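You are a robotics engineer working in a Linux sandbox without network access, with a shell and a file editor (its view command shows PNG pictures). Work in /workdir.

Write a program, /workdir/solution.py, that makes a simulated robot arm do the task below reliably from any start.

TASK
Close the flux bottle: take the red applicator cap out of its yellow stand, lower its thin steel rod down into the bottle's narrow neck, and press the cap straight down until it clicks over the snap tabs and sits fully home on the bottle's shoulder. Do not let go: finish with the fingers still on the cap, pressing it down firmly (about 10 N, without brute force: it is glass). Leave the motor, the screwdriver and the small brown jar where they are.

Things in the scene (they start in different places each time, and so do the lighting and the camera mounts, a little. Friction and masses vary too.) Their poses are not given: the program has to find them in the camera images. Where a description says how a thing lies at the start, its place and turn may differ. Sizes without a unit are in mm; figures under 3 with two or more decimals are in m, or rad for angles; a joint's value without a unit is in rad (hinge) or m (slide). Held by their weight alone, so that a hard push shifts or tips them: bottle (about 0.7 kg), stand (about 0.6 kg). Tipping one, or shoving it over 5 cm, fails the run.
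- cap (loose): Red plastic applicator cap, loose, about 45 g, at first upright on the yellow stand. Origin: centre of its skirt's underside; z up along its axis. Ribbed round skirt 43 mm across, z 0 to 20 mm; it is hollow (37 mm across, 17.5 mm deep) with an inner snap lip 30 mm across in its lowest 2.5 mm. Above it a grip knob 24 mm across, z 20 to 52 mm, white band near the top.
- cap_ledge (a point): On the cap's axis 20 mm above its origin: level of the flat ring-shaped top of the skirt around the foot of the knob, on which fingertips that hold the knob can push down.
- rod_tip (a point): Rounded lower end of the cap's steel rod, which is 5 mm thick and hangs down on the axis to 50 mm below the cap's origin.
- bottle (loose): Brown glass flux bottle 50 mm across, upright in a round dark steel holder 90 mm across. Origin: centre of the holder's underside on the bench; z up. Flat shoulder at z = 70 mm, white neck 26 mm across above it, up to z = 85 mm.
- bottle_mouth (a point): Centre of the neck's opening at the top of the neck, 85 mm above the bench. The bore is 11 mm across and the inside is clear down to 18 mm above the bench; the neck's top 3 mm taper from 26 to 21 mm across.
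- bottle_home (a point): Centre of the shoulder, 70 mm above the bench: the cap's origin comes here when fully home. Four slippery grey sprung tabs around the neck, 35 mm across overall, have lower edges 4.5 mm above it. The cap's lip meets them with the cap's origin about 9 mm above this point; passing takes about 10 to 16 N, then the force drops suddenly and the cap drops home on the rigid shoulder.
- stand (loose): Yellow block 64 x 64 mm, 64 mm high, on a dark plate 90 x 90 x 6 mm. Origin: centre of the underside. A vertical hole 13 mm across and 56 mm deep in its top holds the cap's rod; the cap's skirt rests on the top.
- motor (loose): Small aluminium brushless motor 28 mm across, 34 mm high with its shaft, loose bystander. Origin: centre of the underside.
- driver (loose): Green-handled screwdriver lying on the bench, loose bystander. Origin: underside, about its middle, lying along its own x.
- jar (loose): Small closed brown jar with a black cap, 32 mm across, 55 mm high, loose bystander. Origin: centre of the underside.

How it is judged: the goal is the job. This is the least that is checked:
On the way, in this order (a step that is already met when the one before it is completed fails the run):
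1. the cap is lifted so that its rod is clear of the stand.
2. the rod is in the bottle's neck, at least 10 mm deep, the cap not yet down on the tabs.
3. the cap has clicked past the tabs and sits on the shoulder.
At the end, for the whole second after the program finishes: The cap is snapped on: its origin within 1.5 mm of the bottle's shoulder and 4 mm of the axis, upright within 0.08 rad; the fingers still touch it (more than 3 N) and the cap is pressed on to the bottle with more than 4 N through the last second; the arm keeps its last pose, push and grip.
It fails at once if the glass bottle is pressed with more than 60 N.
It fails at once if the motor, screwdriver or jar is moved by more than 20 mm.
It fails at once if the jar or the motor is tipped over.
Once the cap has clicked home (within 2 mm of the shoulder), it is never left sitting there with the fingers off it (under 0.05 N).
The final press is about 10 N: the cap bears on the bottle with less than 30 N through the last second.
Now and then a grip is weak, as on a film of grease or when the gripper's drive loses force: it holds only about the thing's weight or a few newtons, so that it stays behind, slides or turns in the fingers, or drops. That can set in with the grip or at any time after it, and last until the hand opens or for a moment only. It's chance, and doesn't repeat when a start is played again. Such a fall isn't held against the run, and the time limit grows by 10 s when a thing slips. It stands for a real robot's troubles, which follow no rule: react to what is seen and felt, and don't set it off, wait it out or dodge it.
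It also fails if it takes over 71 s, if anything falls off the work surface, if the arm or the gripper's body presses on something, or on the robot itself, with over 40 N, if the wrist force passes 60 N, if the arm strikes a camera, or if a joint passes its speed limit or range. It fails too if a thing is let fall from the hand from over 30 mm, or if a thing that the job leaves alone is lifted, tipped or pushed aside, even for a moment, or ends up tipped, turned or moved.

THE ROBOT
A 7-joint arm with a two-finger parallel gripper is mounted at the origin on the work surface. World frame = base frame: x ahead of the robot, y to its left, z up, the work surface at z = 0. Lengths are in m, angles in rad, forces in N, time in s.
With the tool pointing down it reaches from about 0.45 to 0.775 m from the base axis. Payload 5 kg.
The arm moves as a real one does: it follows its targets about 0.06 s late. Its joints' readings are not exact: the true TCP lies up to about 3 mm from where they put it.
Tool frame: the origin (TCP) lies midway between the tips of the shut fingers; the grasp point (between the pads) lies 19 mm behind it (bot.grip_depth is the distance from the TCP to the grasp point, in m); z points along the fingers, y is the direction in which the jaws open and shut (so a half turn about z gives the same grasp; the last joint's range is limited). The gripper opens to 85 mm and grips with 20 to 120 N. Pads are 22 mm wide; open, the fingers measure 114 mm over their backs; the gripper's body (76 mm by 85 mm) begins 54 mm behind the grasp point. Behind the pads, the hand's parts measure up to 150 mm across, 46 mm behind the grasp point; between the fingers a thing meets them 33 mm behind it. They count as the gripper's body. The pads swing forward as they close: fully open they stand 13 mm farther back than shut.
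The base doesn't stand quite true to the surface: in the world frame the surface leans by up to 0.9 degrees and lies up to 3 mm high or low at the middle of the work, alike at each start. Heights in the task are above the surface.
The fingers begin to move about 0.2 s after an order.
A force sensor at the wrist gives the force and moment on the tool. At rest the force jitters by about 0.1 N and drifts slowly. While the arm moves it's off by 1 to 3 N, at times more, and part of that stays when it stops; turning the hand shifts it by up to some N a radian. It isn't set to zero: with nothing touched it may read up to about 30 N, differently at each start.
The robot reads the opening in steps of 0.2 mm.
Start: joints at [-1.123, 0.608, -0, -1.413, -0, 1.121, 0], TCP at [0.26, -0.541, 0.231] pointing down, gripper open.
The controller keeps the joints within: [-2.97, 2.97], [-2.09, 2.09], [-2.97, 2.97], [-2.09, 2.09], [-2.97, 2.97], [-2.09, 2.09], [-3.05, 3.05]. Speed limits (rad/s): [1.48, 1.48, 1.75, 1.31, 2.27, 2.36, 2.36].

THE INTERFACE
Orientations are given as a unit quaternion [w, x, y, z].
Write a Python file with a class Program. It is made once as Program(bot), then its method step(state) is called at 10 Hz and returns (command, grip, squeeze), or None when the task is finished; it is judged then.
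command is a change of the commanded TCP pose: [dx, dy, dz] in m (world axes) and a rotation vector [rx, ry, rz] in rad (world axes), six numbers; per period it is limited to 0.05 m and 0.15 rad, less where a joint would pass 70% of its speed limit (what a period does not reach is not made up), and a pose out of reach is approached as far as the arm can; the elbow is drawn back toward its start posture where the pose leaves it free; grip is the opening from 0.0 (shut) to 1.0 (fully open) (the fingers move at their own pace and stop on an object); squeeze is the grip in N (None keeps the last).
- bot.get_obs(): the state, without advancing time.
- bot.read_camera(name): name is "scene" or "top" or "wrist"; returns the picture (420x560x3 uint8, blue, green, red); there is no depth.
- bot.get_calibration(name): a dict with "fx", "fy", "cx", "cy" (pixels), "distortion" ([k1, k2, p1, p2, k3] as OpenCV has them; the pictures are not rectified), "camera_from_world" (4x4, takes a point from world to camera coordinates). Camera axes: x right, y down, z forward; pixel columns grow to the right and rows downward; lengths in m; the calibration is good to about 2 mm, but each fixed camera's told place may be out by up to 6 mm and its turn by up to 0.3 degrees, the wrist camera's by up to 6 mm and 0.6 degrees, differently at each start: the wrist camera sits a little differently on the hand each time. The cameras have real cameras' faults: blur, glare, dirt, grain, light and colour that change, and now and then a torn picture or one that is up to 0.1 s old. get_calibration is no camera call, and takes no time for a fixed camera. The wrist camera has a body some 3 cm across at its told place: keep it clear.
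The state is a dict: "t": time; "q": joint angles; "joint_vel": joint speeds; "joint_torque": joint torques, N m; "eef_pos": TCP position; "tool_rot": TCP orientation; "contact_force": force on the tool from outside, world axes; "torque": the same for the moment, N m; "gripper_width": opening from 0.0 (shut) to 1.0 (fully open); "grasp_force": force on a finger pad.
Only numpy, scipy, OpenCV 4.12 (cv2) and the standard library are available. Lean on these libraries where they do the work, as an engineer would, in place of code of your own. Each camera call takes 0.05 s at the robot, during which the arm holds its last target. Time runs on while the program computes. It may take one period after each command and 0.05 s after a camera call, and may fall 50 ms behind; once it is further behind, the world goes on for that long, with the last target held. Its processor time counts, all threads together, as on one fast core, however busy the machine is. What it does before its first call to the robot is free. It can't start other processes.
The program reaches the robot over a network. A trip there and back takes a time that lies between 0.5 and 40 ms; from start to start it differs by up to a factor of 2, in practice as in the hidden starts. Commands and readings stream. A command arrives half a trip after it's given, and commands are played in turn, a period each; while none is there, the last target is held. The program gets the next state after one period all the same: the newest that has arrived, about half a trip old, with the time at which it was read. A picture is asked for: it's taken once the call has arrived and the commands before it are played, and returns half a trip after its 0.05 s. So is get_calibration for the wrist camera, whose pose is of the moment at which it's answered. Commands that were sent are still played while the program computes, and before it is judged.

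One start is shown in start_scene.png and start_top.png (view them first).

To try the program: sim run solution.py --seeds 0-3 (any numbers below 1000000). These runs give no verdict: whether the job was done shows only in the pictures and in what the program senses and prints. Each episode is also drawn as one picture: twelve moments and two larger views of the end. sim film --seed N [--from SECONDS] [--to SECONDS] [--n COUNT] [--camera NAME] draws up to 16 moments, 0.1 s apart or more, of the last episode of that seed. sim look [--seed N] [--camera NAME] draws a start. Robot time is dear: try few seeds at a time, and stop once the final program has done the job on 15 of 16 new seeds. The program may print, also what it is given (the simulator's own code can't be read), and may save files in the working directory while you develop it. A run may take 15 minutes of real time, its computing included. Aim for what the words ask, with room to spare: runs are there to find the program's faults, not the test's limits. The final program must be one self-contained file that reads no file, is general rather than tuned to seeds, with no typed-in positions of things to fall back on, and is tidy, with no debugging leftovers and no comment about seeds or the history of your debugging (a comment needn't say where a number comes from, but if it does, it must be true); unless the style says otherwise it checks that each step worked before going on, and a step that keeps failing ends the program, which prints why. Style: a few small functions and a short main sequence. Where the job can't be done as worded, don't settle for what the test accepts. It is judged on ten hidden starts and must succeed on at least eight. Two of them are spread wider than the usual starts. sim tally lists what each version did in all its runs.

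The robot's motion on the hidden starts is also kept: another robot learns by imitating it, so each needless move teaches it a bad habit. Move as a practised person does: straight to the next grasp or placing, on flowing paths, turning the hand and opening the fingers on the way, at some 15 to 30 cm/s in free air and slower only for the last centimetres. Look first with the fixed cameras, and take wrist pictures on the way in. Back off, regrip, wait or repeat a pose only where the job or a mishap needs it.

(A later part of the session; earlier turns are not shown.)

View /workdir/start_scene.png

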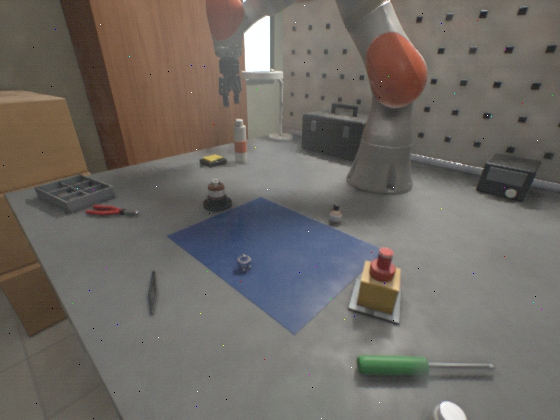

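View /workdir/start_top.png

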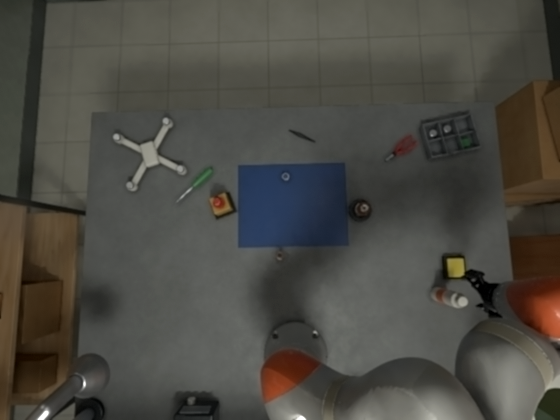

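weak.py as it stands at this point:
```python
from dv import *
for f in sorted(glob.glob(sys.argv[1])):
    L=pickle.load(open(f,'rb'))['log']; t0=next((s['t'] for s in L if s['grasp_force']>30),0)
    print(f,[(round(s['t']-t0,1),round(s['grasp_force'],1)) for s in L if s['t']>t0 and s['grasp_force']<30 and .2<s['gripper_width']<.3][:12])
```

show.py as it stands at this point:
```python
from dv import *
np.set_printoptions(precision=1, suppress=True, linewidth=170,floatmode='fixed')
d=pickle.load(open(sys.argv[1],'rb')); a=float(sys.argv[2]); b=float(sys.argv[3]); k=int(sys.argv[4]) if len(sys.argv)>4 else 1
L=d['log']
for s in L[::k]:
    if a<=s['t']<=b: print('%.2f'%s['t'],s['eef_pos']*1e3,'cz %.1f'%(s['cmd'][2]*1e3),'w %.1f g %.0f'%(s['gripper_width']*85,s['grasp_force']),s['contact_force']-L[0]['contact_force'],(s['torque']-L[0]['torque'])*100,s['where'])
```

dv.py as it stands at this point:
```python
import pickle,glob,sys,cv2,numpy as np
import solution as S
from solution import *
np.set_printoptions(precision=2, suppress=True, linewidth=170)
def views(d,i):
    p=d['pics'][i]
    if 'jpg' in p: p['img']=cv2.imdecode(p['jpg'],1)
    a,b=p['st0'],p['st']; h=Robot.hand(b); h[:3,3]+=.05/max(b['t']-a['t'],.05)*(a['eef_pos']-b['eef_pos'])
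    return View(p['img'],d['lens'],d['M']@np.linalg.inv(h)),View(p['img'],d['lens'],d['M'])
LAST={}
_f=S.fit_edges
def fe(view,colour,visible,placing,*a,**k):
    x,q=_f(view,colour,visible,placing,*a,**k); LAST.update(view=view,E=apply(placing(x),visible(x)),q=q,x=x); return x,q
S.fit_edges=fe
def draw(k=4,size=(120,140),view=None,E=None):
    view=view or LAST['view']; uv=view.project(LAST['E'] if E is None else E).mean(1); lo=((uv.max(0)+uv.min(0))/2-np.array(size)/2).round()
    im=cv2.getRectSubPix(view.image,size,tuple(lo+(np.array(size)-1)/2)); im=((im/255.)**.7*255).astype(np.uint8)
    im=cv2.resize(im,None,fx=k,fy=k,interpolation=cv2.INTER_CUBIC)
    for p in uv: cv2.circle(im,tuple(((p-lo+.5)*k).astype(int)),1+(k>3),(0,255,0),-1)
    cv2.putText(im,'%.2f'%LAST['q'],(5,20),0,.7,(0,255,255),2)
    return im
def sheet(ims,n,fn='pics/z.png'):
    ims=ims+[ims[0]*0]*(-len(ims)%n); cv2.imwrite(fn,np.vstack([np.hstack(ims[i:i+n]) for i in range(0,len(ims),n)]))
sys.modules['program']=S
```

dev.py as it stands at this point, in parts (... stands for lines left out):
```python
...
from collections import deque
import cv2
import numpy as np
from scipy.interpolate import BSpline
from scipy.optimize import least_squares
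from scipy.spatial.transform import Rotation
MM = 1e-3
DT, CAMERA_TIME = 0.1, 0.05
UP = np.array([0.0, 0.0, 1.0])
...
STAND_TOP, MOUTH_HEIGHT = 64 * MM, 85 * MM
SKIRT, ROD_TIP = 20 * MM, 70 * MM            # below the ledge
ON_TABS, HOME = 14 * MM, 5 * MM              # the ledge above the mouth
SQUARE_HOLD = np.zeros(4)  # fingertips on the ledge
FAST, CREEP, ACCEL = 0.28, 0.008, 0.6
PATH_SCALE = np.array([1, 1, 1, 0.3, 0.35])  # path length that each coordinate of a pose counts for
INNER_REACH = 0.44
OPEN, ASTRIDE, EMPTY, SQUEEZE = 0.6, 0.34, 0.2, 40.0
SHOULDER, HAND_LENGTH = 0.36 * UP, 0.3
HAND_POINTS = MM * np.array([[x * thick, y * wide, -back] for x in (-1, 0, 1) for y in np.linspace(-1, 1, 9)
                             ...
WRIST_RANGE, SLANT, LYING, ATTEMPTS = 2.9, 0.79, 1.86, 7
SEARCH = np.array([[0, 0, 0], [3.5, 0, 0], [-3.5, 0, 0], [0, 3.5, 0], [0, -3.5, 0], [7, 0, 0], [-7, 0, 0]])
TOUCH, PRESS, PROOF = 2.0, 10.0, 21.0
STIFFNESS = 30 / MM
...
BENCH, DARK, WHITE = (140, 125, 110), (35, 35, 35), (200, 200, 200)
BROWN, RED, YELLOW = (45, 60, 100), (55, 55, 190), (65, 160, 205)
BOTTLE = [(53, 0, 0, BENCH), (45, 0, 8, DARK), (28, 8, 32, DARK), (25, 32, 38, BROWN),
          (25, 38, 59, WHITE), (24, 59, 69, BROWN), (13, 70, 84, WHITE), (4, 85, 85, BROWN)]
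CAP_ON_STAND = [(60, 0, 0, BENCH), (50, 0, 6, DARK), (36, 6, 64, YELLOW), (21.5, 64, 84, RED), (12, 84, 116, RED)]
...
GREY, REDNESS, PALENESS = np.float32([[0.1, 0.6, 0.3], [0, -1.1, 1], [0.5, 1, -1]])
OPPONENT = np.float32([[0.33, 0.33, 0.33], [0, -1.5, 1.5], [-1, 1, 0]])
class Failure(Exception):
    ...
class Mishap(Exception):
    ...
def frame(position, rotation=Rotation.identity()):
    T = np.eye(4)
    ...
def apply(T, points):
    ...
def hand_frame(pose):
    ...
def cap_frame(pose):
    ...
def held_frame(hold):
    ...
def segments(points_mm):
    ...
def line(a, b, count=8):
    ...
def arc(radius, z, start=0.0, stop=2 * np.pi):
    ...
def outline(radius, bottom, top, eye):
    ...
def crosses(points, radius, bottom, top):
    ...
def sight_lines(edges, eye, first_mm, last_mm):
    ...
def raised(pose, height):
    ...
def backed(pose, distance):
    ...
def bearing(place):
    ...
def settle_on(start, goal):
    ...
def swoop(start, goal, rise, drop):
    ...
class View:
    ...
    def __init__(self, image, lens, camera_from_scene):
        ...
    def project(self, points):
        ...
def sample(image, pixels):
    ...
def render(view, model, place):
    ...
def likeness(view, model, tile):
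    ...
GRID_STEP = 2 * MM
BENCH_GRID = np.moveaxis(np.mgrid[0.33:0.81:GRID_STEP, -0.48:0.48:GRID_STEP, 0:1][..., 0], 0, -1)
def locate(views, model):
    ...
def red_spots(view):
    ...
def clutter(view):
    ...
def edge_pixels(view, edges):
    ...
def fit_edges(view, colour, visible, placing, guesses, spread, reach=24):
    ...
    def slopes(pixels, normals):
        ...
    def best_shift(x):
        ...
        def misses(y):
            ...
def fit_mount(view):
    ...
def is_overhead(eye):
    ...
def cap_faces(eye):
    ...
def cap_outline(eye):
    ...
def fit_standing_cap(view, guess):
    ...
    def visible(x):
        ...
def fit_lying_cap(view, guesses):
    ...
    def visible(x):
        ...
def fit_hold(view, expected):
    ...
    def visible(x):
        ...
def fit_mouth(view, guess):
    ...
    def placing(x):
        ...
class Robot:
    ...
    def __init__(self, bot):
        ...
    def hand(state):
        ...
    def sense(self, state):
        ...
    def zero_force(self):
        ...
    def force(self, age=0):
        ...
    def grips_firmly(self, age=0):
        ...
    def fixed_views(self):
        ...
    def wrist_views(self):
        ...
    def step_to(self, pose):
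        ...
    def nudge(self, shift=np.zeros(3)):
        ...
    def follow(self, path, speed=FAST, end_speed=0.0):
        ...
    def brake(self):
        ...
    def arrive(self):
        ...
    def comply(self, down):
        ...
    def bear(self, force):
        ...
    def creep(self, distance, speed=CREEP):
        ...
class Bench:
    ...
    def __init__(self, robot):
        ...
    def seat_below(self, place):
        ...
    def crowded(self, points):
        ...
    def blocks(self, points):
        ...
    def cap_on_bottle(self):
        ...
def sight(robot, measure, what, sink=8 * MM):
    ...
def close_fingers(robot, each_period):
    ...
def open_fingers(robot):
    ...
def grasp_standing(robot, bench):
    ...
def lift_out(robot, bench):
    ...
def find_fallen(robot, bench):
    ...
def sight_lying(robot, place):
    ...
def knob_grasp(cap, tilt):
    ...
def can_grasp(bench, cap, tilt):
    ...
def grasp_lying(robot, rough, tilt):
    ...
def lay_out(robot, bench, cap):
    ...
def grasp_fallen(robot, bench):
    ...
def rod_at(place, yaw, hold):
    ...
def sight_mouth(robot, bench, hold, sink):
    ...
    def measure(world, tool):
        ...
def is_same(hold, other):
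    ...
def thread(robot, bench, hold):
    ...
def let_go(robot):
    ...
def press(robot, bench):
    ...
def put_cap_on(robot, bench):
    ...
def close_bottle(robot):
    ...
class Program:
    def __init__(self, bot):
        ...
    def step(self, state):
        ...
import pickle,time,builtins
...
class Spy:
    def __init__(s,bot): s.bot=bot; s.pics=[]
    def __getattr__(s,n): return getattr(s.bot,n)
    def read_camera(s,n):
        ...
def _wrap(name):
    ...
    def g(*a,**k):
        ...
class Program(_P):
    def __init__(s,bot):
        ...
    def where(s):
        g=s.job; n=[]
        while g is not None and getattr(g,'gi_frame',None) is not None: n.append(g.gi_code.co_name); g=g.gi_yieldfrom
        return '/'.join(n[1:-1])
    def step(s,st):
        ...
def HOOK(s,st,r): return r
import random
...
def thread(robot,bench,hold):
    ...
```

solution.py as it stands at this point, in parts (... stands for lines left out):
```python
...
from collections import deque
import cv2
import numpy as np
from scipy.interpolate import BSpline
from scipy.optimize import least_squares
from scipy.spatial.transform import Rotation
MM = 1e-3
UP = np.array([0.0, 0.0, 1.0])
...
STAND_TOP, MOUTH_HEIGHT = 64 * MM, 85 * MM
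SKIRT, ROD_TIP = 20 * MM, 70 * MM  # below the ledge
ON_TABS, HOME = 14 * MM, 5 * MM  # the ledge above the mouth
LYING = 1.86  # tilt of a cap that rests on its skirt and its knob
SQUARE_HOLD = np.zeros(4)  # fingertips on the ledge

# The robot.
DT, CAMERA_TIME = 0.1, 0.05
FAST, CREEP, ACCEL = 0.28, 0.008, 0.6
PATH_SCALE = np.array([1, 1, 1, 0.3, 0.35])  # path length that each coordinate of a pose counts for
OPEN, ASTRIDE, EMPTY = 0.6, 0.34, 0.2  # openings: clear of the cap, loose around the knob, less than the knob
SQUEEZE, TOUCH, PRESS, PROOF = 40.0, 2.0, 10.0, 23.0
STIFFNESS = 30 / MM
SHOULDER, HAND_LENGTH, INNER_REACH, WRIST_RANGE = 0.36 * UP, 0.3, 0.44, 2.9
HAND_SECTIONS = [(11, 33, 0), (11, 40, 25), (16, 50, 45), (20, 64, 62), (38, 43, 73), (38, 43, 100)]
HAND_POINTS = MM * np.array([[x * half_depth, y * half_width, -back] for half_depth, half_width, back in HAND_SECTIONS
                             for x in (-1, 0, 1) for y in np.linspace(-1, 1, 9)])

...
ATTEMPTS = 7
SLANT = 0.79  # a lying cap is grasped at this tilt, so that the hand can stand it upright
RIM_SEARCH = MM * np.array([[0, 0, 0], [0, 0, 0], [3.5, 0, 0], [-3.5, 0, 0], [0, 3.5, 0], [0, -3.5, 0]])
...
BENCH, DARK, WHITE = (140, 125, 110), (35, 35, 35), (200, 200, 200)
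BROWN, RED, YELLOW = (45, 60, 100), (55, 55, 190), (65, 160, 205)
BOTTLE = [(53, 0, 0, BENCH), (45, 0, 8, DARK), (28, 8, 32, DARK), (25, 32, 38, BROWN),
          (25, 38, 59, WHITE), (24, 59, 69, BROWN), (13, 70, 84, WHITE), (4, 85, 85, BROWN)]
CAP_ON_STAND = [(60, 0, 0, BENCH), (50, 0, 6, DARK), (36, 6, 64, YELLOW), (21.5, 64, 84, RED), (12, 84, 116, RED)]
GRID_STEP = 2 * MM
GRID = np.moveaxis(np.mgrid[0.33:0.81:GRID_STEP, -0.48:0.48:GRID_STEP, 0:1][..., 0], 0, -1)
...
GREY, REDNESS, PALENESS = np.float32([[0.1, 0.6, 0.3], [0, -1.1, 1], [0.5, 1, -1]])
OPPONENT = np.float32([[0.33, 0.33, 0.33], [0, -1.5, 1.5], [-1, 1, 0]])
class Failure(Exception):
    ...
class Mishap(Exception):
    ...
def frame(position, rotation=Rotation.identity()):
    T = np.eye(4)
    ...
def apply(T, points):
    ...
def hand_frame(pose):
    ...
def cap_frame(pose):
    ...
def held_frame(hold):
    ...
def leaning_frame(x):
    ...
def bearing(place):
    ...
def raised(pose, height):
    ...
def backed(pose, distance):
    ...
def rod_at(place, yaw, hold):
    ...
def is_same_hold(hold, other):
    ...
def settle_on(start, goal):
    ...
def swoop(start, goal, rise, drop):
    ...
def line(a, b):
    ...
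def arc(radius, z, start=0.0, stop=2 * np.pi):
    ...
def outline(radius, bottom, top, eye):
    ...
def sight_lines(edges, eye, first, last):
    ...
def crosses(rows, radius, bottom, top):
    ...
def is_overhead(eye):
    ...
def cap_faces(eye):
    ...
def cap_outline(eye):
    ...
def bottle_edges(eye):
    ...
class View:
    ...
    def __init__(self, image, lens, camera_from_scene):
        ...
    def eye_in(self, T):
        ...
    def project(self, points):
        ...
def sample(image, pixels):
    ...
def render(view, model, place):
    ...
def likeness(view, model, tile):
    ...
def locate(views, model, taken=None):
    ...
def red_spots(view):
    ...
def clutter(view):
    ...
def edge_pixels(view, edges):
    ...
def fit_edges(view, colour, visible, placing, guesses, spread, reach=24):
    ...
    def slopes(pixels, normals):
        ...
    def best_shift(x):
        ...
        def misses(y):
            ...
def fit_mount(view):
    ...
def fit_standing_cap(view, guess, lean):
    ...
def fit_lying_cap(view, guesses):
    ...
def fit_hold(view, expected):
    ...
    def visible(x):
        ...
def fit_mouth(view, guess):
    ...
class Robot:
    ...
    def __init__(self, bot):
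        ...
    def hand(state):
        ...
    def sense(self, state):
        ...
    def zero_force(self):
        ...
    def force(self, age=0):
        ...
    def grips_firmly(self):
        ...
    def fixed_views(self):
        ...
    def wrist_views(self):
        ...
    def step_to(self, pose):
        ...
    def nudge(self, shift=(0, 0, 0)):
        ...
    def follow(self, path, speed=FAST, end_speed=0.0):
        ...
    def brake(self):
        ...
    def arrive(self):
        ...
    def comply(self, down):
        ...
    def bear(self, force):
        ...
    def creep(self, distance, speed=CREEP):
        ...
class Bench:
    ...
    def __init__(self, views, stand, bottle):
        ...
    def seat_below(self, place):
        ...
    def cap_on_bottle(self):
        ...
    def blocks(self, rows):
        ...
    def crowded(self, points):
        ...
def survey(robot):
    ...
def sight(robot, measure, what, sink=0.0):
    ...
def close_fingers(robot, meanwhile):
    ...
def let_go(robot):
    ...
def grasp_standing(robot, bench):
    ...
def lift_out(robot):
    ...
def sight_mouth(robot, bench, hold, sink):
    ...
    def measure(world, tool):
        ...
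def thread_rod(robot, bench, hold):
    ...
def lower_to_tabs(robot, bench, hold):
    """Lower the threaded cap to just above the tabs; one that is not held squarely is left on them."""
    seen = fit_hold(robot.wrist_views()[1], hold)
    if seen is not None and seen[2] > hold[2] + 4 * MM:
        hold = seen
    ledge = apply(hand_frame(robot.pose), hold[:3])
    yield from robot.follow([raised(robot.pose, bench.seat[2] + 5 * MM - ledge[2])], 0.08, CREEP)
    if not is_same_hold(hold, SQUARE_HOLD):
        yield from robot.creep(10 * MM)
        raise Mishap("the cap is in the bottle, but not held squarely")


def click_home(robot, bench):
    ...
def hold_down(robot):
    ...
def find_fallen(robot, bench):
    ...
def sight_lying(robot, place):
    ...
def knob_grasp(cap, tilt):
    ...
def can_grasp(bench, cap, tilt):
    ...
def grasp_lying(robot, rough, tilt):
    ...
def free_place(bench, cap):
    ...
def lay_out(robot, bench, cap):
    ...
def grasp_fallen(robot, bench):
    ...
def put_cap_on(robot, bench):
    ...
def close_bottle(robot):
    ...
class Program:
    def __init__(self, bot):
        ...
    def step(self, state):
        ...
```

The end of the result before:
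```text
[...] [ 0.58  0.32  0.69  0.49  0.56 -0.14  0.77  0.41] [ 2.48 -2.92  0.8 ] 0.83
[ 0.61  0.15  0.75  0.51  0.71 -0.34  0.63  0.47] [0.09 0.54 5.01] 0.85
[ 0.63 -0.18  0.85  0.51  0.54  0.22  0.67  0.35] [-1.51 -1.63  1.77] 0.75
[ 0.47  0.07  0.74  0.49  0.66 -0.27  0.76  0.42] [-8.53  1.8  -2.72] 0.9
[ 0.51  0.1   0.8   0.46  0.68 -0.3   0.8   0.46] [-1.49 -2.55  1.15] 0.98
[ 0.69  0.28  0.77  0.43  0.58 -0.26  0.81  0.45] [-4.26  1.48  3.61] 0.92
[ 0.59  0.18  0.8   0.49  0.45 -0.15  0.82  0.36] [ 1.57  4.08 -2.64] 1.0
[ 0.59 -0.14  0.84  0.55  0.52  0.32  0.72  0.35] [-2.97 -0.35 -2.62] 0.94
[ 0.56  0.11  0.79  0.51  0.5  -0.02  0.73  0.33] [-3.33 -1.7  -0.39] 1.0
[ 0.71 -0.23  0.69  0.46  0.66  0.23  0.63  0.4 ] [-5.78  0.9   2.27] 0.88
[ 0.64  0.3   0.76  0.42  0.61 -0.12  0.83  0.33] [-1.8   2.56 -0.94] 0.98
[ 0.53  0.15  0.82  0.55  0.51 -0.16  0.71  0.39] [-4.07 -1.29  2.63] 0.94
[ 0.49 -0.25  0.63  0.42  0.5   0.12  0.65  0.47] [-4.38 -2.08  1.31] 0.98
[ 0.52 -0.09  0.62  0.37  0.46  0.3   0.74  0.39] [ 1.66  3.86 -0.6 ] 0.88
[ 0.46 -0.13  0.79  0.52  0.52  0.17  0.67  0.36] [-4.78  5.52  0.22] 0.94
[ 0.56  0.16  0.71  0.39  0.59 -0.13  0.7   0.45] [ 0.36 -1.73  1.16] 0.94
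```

```bash
cd /workdir; cat > weakhook.txt <<'E'
def HOOK(s,st,r):
    if r is None: return r
    w=s.where(); s.__dict__.setdefault('n',0)
    if s.n>=0 and (s.n>0 or START in w):
        s.n+=1
        if r[1]>.3 or s.n>DELAY+LEN: s.n=-1
        elif s.n>DELAY:
            r=(r[0],W,r[2])
            if 'lift' in START and st['eef_pos'][2]>.118: s.n=-1
    return r
E
sed -i "s/return '\/'.join(n\[1:-1\])/return '\/'.join(n[2:-1])/" harness.txt
mk(){ (cat solution.py harness.txt weakhook.txt; echo "START,DELAY,LEN,W=$2") > $1; }
mk devA.py "'lift_out',0,20,.29"; mk devB.py "'thread_rod',3,2,.2805"; mk devC.py "'lower_to_tabs',5,200,.279"
sim run devA.py --seeds 102,115; sim run devB.py --seeds 103,101;  sim run devC.py --seeds 114,116
```

```text
seed 102: ran (20.42 s, 0.59 s of it while the program computed)
  peaks (forces smoothed over 0.04 s; joint_speed as a share of its limit): {'wrist_N': 11.64, 'joint_speed': 0.42}
  printed:
    Taking the cap anew: the cap slipped out of the fingers.
    The cap is home and pressed down.
    /workdir/data/r_18482921.pkl
seed 115: ran (18.9 s, 0.63 s of it while the program computed)
  peaks (forces smoothed over 0.04 s; joint_speed as a share of its limit): {'wrist_N': 10.54, 'joint_speed': 0.63}
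  printed:
    Taking the cap anew: the cap slipped out of the fingers.
    The cap is home and pressed down.
    /workdir/data/r_18471667.pkl
seed 102 drawn, picture: /workdir/pics/film_82_102.png
seed 115 drawn, picture: /workdir/pics/film_82_115.png
2 run
seed 103: ran (13.92 s, 0.41 s of it while the program computed)
  peaks (forces smoothed over 0.04 s; joint_speed as a share of its limit): {'wrist_N': 16.19, 'joint_speed': 0.46}
  printed:
    The cap is home and pressed down.
    /workdir/data/r_18546692.pkl
seed 101: ran (15.72 s, 0.42 s of it while the program computed)
  peaks (forces smoothed over 0.04 s; joint_speed as a share of its limit): {'wrist_N': 11.59, 'joint_speed': 0.44}
  printed:
    The cap is home and pressed down.
    /workdir/data/r_18549805.pkl
seed 101 drawn, picture: /workdir/pics/film_84_101.png
seed 103 drawn, picture: /workdir/pics/film_84_103.png
2 run
seed 114: ran (15.39 s, 0.41 s of it while the program computed)
  peaks (forces smoothed over 0.04 s; joint_speed as a share of its limit): {'wrist_N': 20.65, 'joint_speed': 0.32}
  printed:
    The cap is home and pressed down.
    /workdir/data/r_18610741.pkl
seed 116: ran (17.82 s, 0.62 s of it while the program computed)
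  peaks (forces smoothed over 0.04 s; joint_speed as a share of its limit): {'wrist_N': 20.86, 'joint_speed': 0.4}
  printed:
    The cap is home and pressed down.
    /workdir/data/r_18620129.pkl
seed 114 drawn, picture: /workdir/pics/film_86_114.png
seed 116 drawn, picture: /workdir/pics/film_86_116.png
2 run
```

```bash
cd /workdir; python3 weak.py 'data/r_18[456]*'; python3 show.py data/r_18610741.pkl 10 20 | cut -c1-150;  python3 show.py data/r_18471667.pkl 5 9.5 | cut -c1-150; python3 - <<'E'
from dv import *
for f in sorted(glob.glob('data/r_18[456]*')):
    d=pickle.load(open(f,'rb')); print(f,[r*1e3 for n,i,r,a in d['fits'] if n=='fit_hold' and r is not None], d['log'][-1]['eef_pos'])
E
```

```text
data/r_18471667.pkl [(0.3, 0.0), (0.4, 0.0), (0.5, 0.0), (0.6, 0.0), (0.7, 0.0)]
data/r_18482921.pkl [(0.3, 0.0), (0.4, 0.0), (0.5, 0.0), (0.6, 0.0), (0.7, 0.0)]
data/r_18546692.pkl [(1.0, 4.0), (1.1, 4.0)]
data/r_18549805.pkl [(1.0, 1.9), (1.1, 1.9)]
data/r_18610741.pkl [(5.1, 5.1), (5.2, 5.1), (5.3, 5.1), (5.4, 5.1), (5.5, 5.1), (5.6, 5.1), (5.7, 5.1), (5.8, 5.3), (5.9, 5.8), (6.0, 6.1), (6.1, 6.6), (6.2, 7.1)]
data/r_18620129.pkl [(5.9, 5.4), (6.0, 5.4), (6.1, 5.4), (6.2, 5.4), (6.3, 5.4), (6.4, 5.4), (6.5, 5.4), (6.6, 5.4), (6.7, 5.4), (6.8, 5.4), (6.9, 5.6), (7.0, 6.0)]
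10.08 [588.9 170.9 130.7] cz 118.5 w 22.8 g 39 [-0.1  0.3 -0.3] [0.9 2.0 2.1] lower_to_tabs/follow
10.18 [588.8 170.9 122.8] cz 111.7 w 22.8 g 39 [-0.1  0.2 -0.4] [-0.1  1.3  0.8] lower_to_tabs/follow
10.28 [588.8 170.9 115.3] cz 108.5 w 22.8 g 39 [-0.1  0.6 -1.3] [-0.7  0.0  1.4] lower_to_tabs/follow
10.38 [588.7 170.8 110.1] cz 107.0 w 22.8 g 39 [ 0.0 -0.0 -2.0] [-0.6 -1.7  2.6] lower_to_tabs/follow
10.48 [588.8 170.9 107.7] cz 105.6 w 22.8 g 39 [-0.5  0.1 -1.3] [-1.0 -0.3  1.0] lower_to_tabs/follow
10.58 [588.8 170.9 106.3] cz 104.1 w 23.8 g 5 [-0.8 -0.3 -0.8] [ 0.5 -2.1  3.2] lower_to_tabs/follow
10.68 [588.8 170.9 104.9] cz 103.3 w 23.8 g 5 [-0.7 -0.0 -0.8] [ 0.2 -1.5  1.8] click_home/comply/nudge
10.78 [588.8 170.9 103.7] cz 102.5 w 23.8 g 5 [-0.8 -0.2 -1.0] [ 0.3 -1.8  2.6] click_home/comply/nudge
10.88 [588.8 170.9 102.9] cz 101.7 w 23.8 g 5 [-0.2  0.3 -0.6] [-2.2 -0.4  1.5] click_home/comply/nudge
10.98 [588.8 170.9 102.1] cz 100.9 w 23.8 g 5 [ 0.1  0.4 -0.8] [-1.3 -0.3  1.2] click_home/comply/nudge
11.08 [588.8 170.8 101.3] cz 100.1 w 23.8 g 5 [-0.0  0.2 -0.9] [ 0.1 -0.3  1.7] click_home/comply/nudge
11.18 [588.8 170.9 100.5] cz 99.3 w 23.8 g 5 [ 0.0  0.4 -1.0] [ 0.3 -0.5  0.4] click_home/comply/nudge
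11.28 [588.8 170.9  99.7] cz 98.5 w 23.8 g 5 [ 0.2  0.2 -0.0] [-9.4  5.7 -0.5] click_home/comply/nudge
11.38 [588.8 170.8  98.9] cz 97.7 w 23.8 g 6 [-0.1 -0.4  0.3] [-26.7  14.9   0.4] click_home/comply/nudge
11.48 [588.8 170.7  98.1] cz 96.9 w 23.8 g 6 [-1.0 -1.4  1.0] [-36.4  23.6   0.8] click_home/comply/nudge
11.58 [588.8 170.7  97.3] cz 96.1 w 23.8 g 7 [-0.7 -1.4  2.8] [-43.6  37.5  -1.0] click_home/comply/nudge
11.68 [588.8 170.6  96.6] cz 95.3 w 23.8 g 7 [-1.3 -2.3  4.8] [-53.1  38.9   1.4] click_home/comply/nudge
11.78 [588.8 170.6  95.9] cz 94.5 w 23.8 g 7 [-1.5 -2.3  6.8] [-48.0  41.8   0.6] click_home/comply/nudge
11.88 [588.8 170.5  95.1] cz 93.7 w 23.8 g 8 [-1.3 -1.8  8.7] [-36.2  36.5  -0.1] click_home/comply/nudge
11.98 [588.8 170.5  94.4] cz 92.9 w 23.8 g 8 [-1.4 -1.7  9.8] [-35.3  38.6   0.7] click_home/comply/nudge
12.08 [588.8 170.4  93.7] cz 92.1 w 23.8 g 9 [-1.1 -1.3 11.1] [-36.4  42.0   0.9] click_home/comply/nudge
12.18 [588.6 170.4  92.7] cz 91.3 w 23.8 g 6 [-0.6 -0.9  2.0] [-29.7  18.6   1.2] click_home/comply/nudge
12.28 [588.5 170.3  91.8] cz 90.5 w 23.8 g 6 [-0.5 -0.7  2.3] [-28.7  21.4   0.7] click_home/comply/nudge
12.38 [588.5 170.3  90.8] cz 90.2 w 23.8 g 4 [ 0.2  0.4 -1.4] [ 0.8 -3.7 -1.5] click_home/bear/comply/nudge
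12.48 [588.5 170.4  90.3] cz 89.9 w 23.8 g 4 [ 0.0  0.3 -1.0] [-1.1 -0.3  1.0] click_home/bear/comply/nudge
12.58 [588.6 170.4  90.1] cz 89.6 w 23.8 g 4 [-0.2 -0.2  2.2] [-9.4  3.6  2.4] click_home/bear/comply/nudge
12.68 [588.7 170.4  89.9] cz 89.3 w 23.8 g 4 [ 0.5 -0.1  4.8] [-10.1  -2.7   2.6] click_home/bear/comply/nudge
12.78 [588.8 170.4  89.7] cz 89.0 w 23.8 g 5 [0.6 0.0 7.6] [-11.1  -6.5   4.0] click_home/bear/comply/nudge
12.88 [588.9 170.4  89.5] cz 88.8 w 23.8 g 6 [ 0.5 -0.3 11.3] [-14.8   1.9   1.2] click_home/bear/comply/nudge
12.98 [588.9 170.4  89.4] cz 88.6 w 23.8 g 6 [ 0.0 -0.5 12.3] [-16.7  12.3   0.8] click_home/bear/comply/nudge
13.08 [588.9 170.4  89.2] cz 88.5 w 23.8 g 6 [-0.1 -0.3 12.8] [-21.0  18.7   1.6] click_home/bear/comply/nudge
13.18 [588.9 170.4  89.1] cz 88.4 w 23.8 g 8 [-0.6 -0.4 15.1] [-23.5  32.3   1.5] click_home/bear/comply/nudge
13.28 [588.9 170.4  89.0] cz 88.3 w 23.8 g 9 [-1.5 -0.9 17.9] [-30.5  54.6   2.4] click_home/bear/comply/nudge
13.38 [588.9 170.4  89.0] cz 88.3 w 23.8 g 10 [-2.0 -0.6 19.7] [-30.1  65.8   2.4] click_home/bear/comply/nudge
13.48 [588.9 170.4  89.0] cz 88.5 w 23.8 g 10 [-1.7 -0.6 20.2] [-28.3  60.9   0.9] hold_down/bear/comply/nudge
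13.58 [588.9 170.4  89.0] cz 88.6 w 23.8 g 9 [-0.6 -0.4 16.0] [-17.5  29.6   1.4] hold_down/bear/comply/nudge
13.68 [588.8 170.4  89.1] cz 88.7 w 23.8 g 8 [ 0.6  0.2 12.5] [-11.5   5.5   3.3] hold_down/bear/comply/nudge
13.78 [588.8 170.4  89.1] cz 88.7 w 23.8 g 7 [ 1.1  0.2 10.7] [-9.0 -6.6  0.3] hold_down/bear/comply/nudge
13.88 [588.8 170.3  89.1] cz 88.7 w 23.8 g 7 [1.2 0.2 9.8] [-8.4 -9.8  2.9] hold_down/bear/comply/nudge
13.98 [588.8 170.4  89.1] cz 88.7 w 23.8 g 7 [1.2 0.3 9.4] [-8.4 -9.7  1.7] hold_down/bear/comply/nudge
14.08 [588.8 170.4  89.1] cz 88.7 w 23.8 g 7 [1.2 0.3 9.2] [ -7.1 -10.4   1.4] 
5.02 [ 643.2 -238.5   81.3] cz 81.3 w 28.8 g 2 [-0.3  0.8  4.1] [ 6.6 26.0  0.3] grasp_standing/close_fingers/bear/comply/nudge
5.12 [ 643.2 -238.5   81.4] cz 81.3 w 28.8 g 1 [0.1 0.4 1.8] [-0.5  6.9  1.0] grasp_standing/close_fingers/bear/comply/nudge
5.22 [ 643.2 -238.5   81.4] cz 81.3 w 28.8 g 1 [0.4 0.3 1.7] [-1.7  4.8  2.1] grasp_standing/close_fingers/bear/comply/nudge
5.32 [ 643.4 -238.6   81.7] cz 87.2 w 22.8 g 40 [-0.2  0.2  8.3] [-6.0 25.3  2.1] lift_out/follow
5.42 [ 643.1 -238.4   83.9] cz 99.0 w 22.8 g 39 [ 0.4  0.5 -1.4] [ 2.4 -1.0  0.5] lift_out/follow
5.52 [ 643.0 -238.4   92.3] cz 116.6 w 22.8 g 39 [ 1.0 -0.2 -1.2] [ 0.8 -1.3 -0.0] lift_out/follow
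5.62 [ 643.0 -238.4  106.8] cz 136.3 w 24.7 g 0 [-0.1 -0.7 -0.5] [-0.0 -1.6  0.9] lift_out/follow
5.72 [ 643.2 -238.4  125.5] cz 136.3 w 24.7 g 0 [ 0.0 -0.5 -1.1] [ 0.3 -0.9  0.2] lift_out/nudge
5.82 [ 643.7 -238.7  137.0] cz 132.3 w 24.7 g 0 [ 0.1 -0.1  1.7] [ 1.4 -1.8  0.2] lift_out/nudge
5.92 [ 643.4 -238.5  134.8] cz 128.3 w 24.7 g 0 [-0.4 -0.3  0.5] [ 1.2 -2.1  1.2] lift_out/nudge
6.02 [ 643.2 -238.5  130.5] cz 124.3 w 24.7 g 0 [-0.5 -0.4  0.6] [ 0.1 -0.6  0.2] lift_out/nudge
6.12 [ 643.2 -238.5  126.4] cz 124.3 w 12.7 g 0 [0.4 0.1 0.8] [-1.2 -3.1  0.9] nudge
6.22 [ 643.1 -238.4  124.1] cz 124.3 w 0.3 g 0 [ 0.3  0.1 -0.1] [-0.3 -3.1  0.8] nudge
6.32 [ 643.2 -238.5  124.3] cz 124.3 w 0.0 g 0 [ 0.4 -0.2  0.5] [-0.0 -2.9  0.1] nudge
6.42 [ 643.2 -238.5  124.3] cz 124.3 w 12.0 g 0 [ 0.4 -0.1  0.5] [-0.1 -2.4  0.3] nudge
6.52 [ 643.2 -238.5  124.3] cz 124.3 w 26.8 g 0 [ 0.4 -0.2  0.5] [-0.2 -2.1  1.4] nudge
6.62 [ 643.2 -238.5  124.3] cz 129.5 w 41.8 g 0 [ 0.3 -0.1  0.4] [ 0.7 -2.6 -0.2] grasp_standing/follow
6.72 [ 643.0 -238.4  126.5] cz 139.8 w 50.9 g 0 [-0.7  0.3 -0.7] [1.1 0.0 0.0] grasp_standing/follow
6.82 [ 643.0 -238.4  134.0] cz 150.1 w 51.1 g 0 [ 0.4 -0.7 -0.8] [ 1.0 -2.6 -0.6] grasp_standing/follow
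6.92 [ 643.2 -238.5  144.5] cz 157.0 w 51.1 g 0 [ 0.3 -0.3  0.4] [-0.5 -1.0  0.9] grasp_standing/follow
7.02 [ 643.3 -238.5  153.4] cz 162.9 w 51.1 g 0 [ 0.2 -0.1  0.1] [ 1.5 -0.6 -0.4] grasp_standing/follow
7.12 [ 643.2 -238.5  159.8] cz 154.9 w 51.1 g 0 [-0.2 -0.5 -0.3] [ 1.8 -1.7  2.5] grasp_standing/sight/nudge
7.28 [ 643.4 -238.6  159.6] cz 144.0 w 51.1 g 0 [ 0.3 -0.5  1.0] [-0.2 -1.8  0.1] grasp_standing/follow
7.45 [ 643.5 -238.6  150.2] cz 132.4 w 51.1 g 0 [ 0.1 -0.0  1.6] [-0.5 -3.5  0.5] grasp_standing/follow
7.55 [ 643.7 -238.9  138.8] cz 123.1 w 51.1 g 0 [0.4 0.6 0.6] [ 0.2 -0.4  0.1] grasp_standing/follow
7.65 [ 644.0 -239.2  128.0] cz 113.7 w 51.1 g 0 [ 0.5  0.4 -0.2] [ 1.8 -1.9  1.7] grasp_standing/follow
7.75 [ 644.3 -239.5  118.8] cz 100.8 w 51.1 g 0 [-0.1  0.5  0.1] [ 2.1 -0.8  0.4] grasp_standing/follow
7.85 [ 644.6 -239.6  107.9] cz 92.5 w 51.1 g 0 [0.0 0.7 0.2] [ 0.4 -0.9  0.8] grasp_standing/follow
7.95 [ 644.3 -239.5   96.9] cz 88.3 w 51.1 g 0 [ 0.6 -0.3 -0.6] [-0.2 -0.8  2.1] grasp_standing/follow
8.05 [ 644.3 -239.6   90.4] cz 86.8 w 39.0 g 0 [ 0.1 -0.4 -0.7] [ 0.3 -1.3  1.5] grasp_standing/follow
8.15 [ 644.3 -239.6   87.5] cz 85.3 w 29.0 g 0 [ 0.3 -0.3 -0.1] [-0.1 -0.3 -0.1] grasp_standing/follow
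8.25 [ 644.4 -239.6   86.1] cz 83.8 w 28.8 g 0 [ 0.2 -0.4 -0.0] [-0.5 -1.1  0.1] grasp_standing/follow
8.35 [ 644.4 -239.6   84.6] cz 83.3 w 28.8 g 0 [ 0.3 -0.0 -0.1] [ 0.0 -1.5 -0.1] grasp_standing/creep/comply/nudge
8.45 [ 644.4 -239.6   83.5] cz 82.8 w 28.8 g 0 [ 0.3 -0.0  0.1] [ 2.4 -2.0  0.3] grasp_standing/creep/comply/nudge
8.55 [ 644.4 -239.6   83.1] cz 82.3 w 28.8 g 0 [ 0.0 -0.0 -0.1] [ 0.0 -0.5 -0.7] grasp_standing/creep/comply/nudge
8.65 [ 644.4 -239.6   82.6] cz 81.8 w 28.8 g 0 [ 0.0 -0.2 -0.2] [ 0.9 -0.2 -0.4] grasp_standing/creep/comply/nudge
8.75 [ 644.4 -239.6   82.1] cz 81.3 w 28.8 g 0 [ 0.2 -0.3 -0.1] [-0.2 -1.1  0.7] grasp_standing/creep/comply/nudge
8.85 [ 644.4 -239.6   81.6] cz 80.8 w 28.8 g 0 [ 0.2 -0.0 -0.2] [ 0.1 -1.8  1.0] grasp_standing/creep/comply/nudge
8.95 [ 644.5 -239.6   81.2] cz 81.2 w 28.8 g 4 [-1.3  0.2  7.9] [ 3.7 44.7 -1.3] grasp_standing/creep/nudge
9.05 [ 644.5 -239.7   81.3] cz 81.3 w 28.8 g 2 [-0.6 -0.1  4.8] [ 1.0 25.2 -1.4] grasp_standing/close_fingers/bear/comply/nudge
9.15 [ 644.5 -239.7   81.3] cz 81.3 w 28.8 g 1 [ 0.4 -0.5  1.6] [-5.1  3.9  0.9] grasp_standing/close_fingers/bear/comply/nudge
9.25 [ 644.5 -239.6   81.3] cz 81.3 w 28.8 g 1 [ 0.3 -0.4  1.5] [-7.1  2.2  0.8] grasp_standing/close_fingers/bear/comply/nudge
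9.35 [ 644.7 -239.7   81.7] cz 87.2 w 22.8 g 40 [-0.2 -0.2  8.2] [-9.6 24.0  0.8] lift_out/follow
9.45 [ 644.3 -239.6   83.9] cz 98.9 w 22.8 g 39 [-0.0  0.3 -0.8] [-0.7 -1.1  0.6] lift_out/follow
data/r_18471667.pkl [array([-1.2 ,  0.09,  0.62, 13.01]), array([-1.27,  0.12,  0.71, 12.25]), array([-1.58,  0.39,  1.21,  8.99])] [0.38 0.19 0.09]
data/r_18482921.pkl [array([-0.78,  0.17,  0.45, 10.91]), array([-0.92,  0.2 ,  0.43,  5.08]), array([-1.21,  0.32,  0.9 ,  3.46])] [ 0.6  -0.23  0.09]
data/r_18546692.pkl [array([-0.22,  0.23,  0.44, -0.82]), array([-0.18,  0.24,  0.35, -1.3 ]), array([-0.32,  0.39,  0.43, -5.4 ])] [0.51 0.13 0.09]
data/r_18549805.pkl [array([-0.04, -0.05,  0.69,  1.69]), array([ 0.04, -0.11,  0.65,  3.93]), array([-0.38,  0.18,  1.12, -2.52])] [0.61 0.31 0.09]
data/r_18610741.pkl [array([-0.97,  0.12,  0.33,  4.72]), array([-0.9 ,  0.03,  0.36,  7.95]), array([-1.16,  0.35,  0.48, -1.16])] [0.59 0.17 0.09]
data/r_18620129.pkl [array([-1.76,  0.22, -0.45,  2.65]), array([-1.74,  0.2 , -0.54,  1.83]), array([-1.58,  0.11, -1.49, -5.68])] [ 0.55 -0.14  0.09]
```

```bash
cd /workdir; python3 - <<'E'
s=open('solution.py').read()
def rep(a,b):
    global s
    assert a in s,a
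    s=s.replace(a,b)
rep("    if not is_same_hold(hold, SQUARE_HOLD):\n","    if hold[2] > 2.5 * MM or abs(hold[3]) > 0.06:\n")
rep("40.0, 2.0, 10.0, 23.0","40.0, 2.0, 10.5, 23.0")
open('solution.py','w').write(s)
E
mk(){ (cat solution.py harness.txt weakhook.txt; echo "START,DELAY,LEN,W=$2") > $1; }
mk devB.py "'thread_rod',3,1,.286"; mk devA.py "'thread_rod',int(time.time()*1000)%12,3,.295"
sim run devB.py --seeds 104,105,106; sim run devA.py --seeds 107-110
```

```text
seed 104: ran (32.65 s, 0.9 s of it while the program computed)
  peaks (forces smoothed over 0.04 s; joint_speed as a share of its limit): {'wrist_N': 12.86, 'joint_speed': 0.64}
  printed:
    Taking the cap anew: the cap slipped out of the fingers.
    Taking the cap anew: the cap is in the bottle, but not held squarely.
    The cap is home and pressed down.
    /workdir/data/r_18779232.pkl
seed 105: ran (15.84 s, 0.42 s of it while the program computed)
  peaks (forces smoothed over 0.04 s; joint_speed as a share of its limit): {'wrist_N': 18.77, 'joint_speed': 0.4}
  printed:
    The cap is home and pressed down.
    /workdir/data/r_18721756.pkl
seed 106: ran (54.31 s, 1.12 s of it while the program computed)
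  peaks (forces smoothed over 0.04 s; joint_speed as a share of its limit): {'wrist_N': 17.68, 'joint_speed': 0.53}
  printed:
    Taking the cap anew: the grip is weak.
    Taking the cap anew: the grip is weak.
    Taking the cap anew: the cap slipped out of the fingers.
    Taking the cap anew: the cap is in the bottle, but not held squarely.
    The cap is home and pressed down.
    /workdir/data/r_18865010.pkl
seed 104 drawn, picture: /workdir/pics/film_89_104.png
seed 105 drawn, picture: /workdir/pics/film_89_105.png
seed 106 drawn, picture: /workdir/pics/film_89_106.png
3 run
seed 107: ran (32.9 s, 0.34 s of it while the program computed)
  peaks (forces smoothed over 0.04 s; joint_speed as a share of its limit): {'wrist_N': 18.46, 'joint_speed': 0.39}
  printed:
    Taking the cap anew: the cap slipped out of the fingers.
    Taking the cap anew: the fingers have no firm grip on the knob.
    Taking the cap anew: the fingers have no firm grip on the knob.
    Taking the cap anew: the fingers have no firm grip on the knob.
    Taking the cap anew: the fingers have no firm grip on the knob.
    Taking the cap anew: the fingers have no firm grip on the knob.
    Taking the cap anew: the fingers have no firm grip on the knob.
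    Stopped: the cap is not on after 7 attempts.
    /workdir/data/r_18965274.pkl
seed 108: ran (31.66 s, 0.35 s of it while the program computed)
  peaks (forces smoothed over 0.04 s; joint_speed as a share of its limit): {'wrist_N': 17.8, 'joint_speed': 0.39}
  printed:
    Taking the cap anew: the cap slipped out of the fingers.
    Taking the cap anew: the fingers have no firm grip on the knob.
    Taking the cap anew: the fingers have no firm grip on the knob.
    Taking the cap anew: the fingers have no firm grip on the knob.
    Taking the cap anew: the fingers have no firm grip on the knob.
    Taking the cap anew: the fingers have no firm grip on the knob.
    Taking the cap anew: the fingers have no firm grip on the knob.
    Stopped: the cap is not on after 7 attempts.
    /workdir/data/r_18955435.pkl
seed 109: ran (41.08 s, 1.31 s of it while the program computed)
  peaks (forces smoothed over 0.04 s; joint_speed as a share of its limit): {'wrist_N': 57.52, 'joint_speed': 0.53}
  printed:
    Taking the cap anew: the cap slipped out of the fingers.
    Taking the cap anew: the cap is in the bottle, but not held squarely.
    The cap is home and pressed down.
    /workdir/data/r_19012190.pkl
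seed 110: ran (41.61 s, 1.79 s of it while the program computed)
  peaks (forces smoothed over 0.04 s; joint_speed as a share of its limit): {'wrist_N': 12.75, 'joint_speed': 0.7}
  printed:
    Taking the cap anew: the cap slipped out of the fingers.
    Taking the cap anew: the cap is in the bottle, but not held squarely.
    The cap is home and pressed down.
    /workdir/data/r_18988020.pkl
seed 107 drawn, picture: /workdir/pics/film_93_107.png
seed 108 drawn, picture: /workdir/pics/film_93_108.png
seed 109 drawn, picture: /workdir/pics/film_93_109.png
seed 110 drawn, picture: /workdir/pics/film_93_110.png
4 run
```

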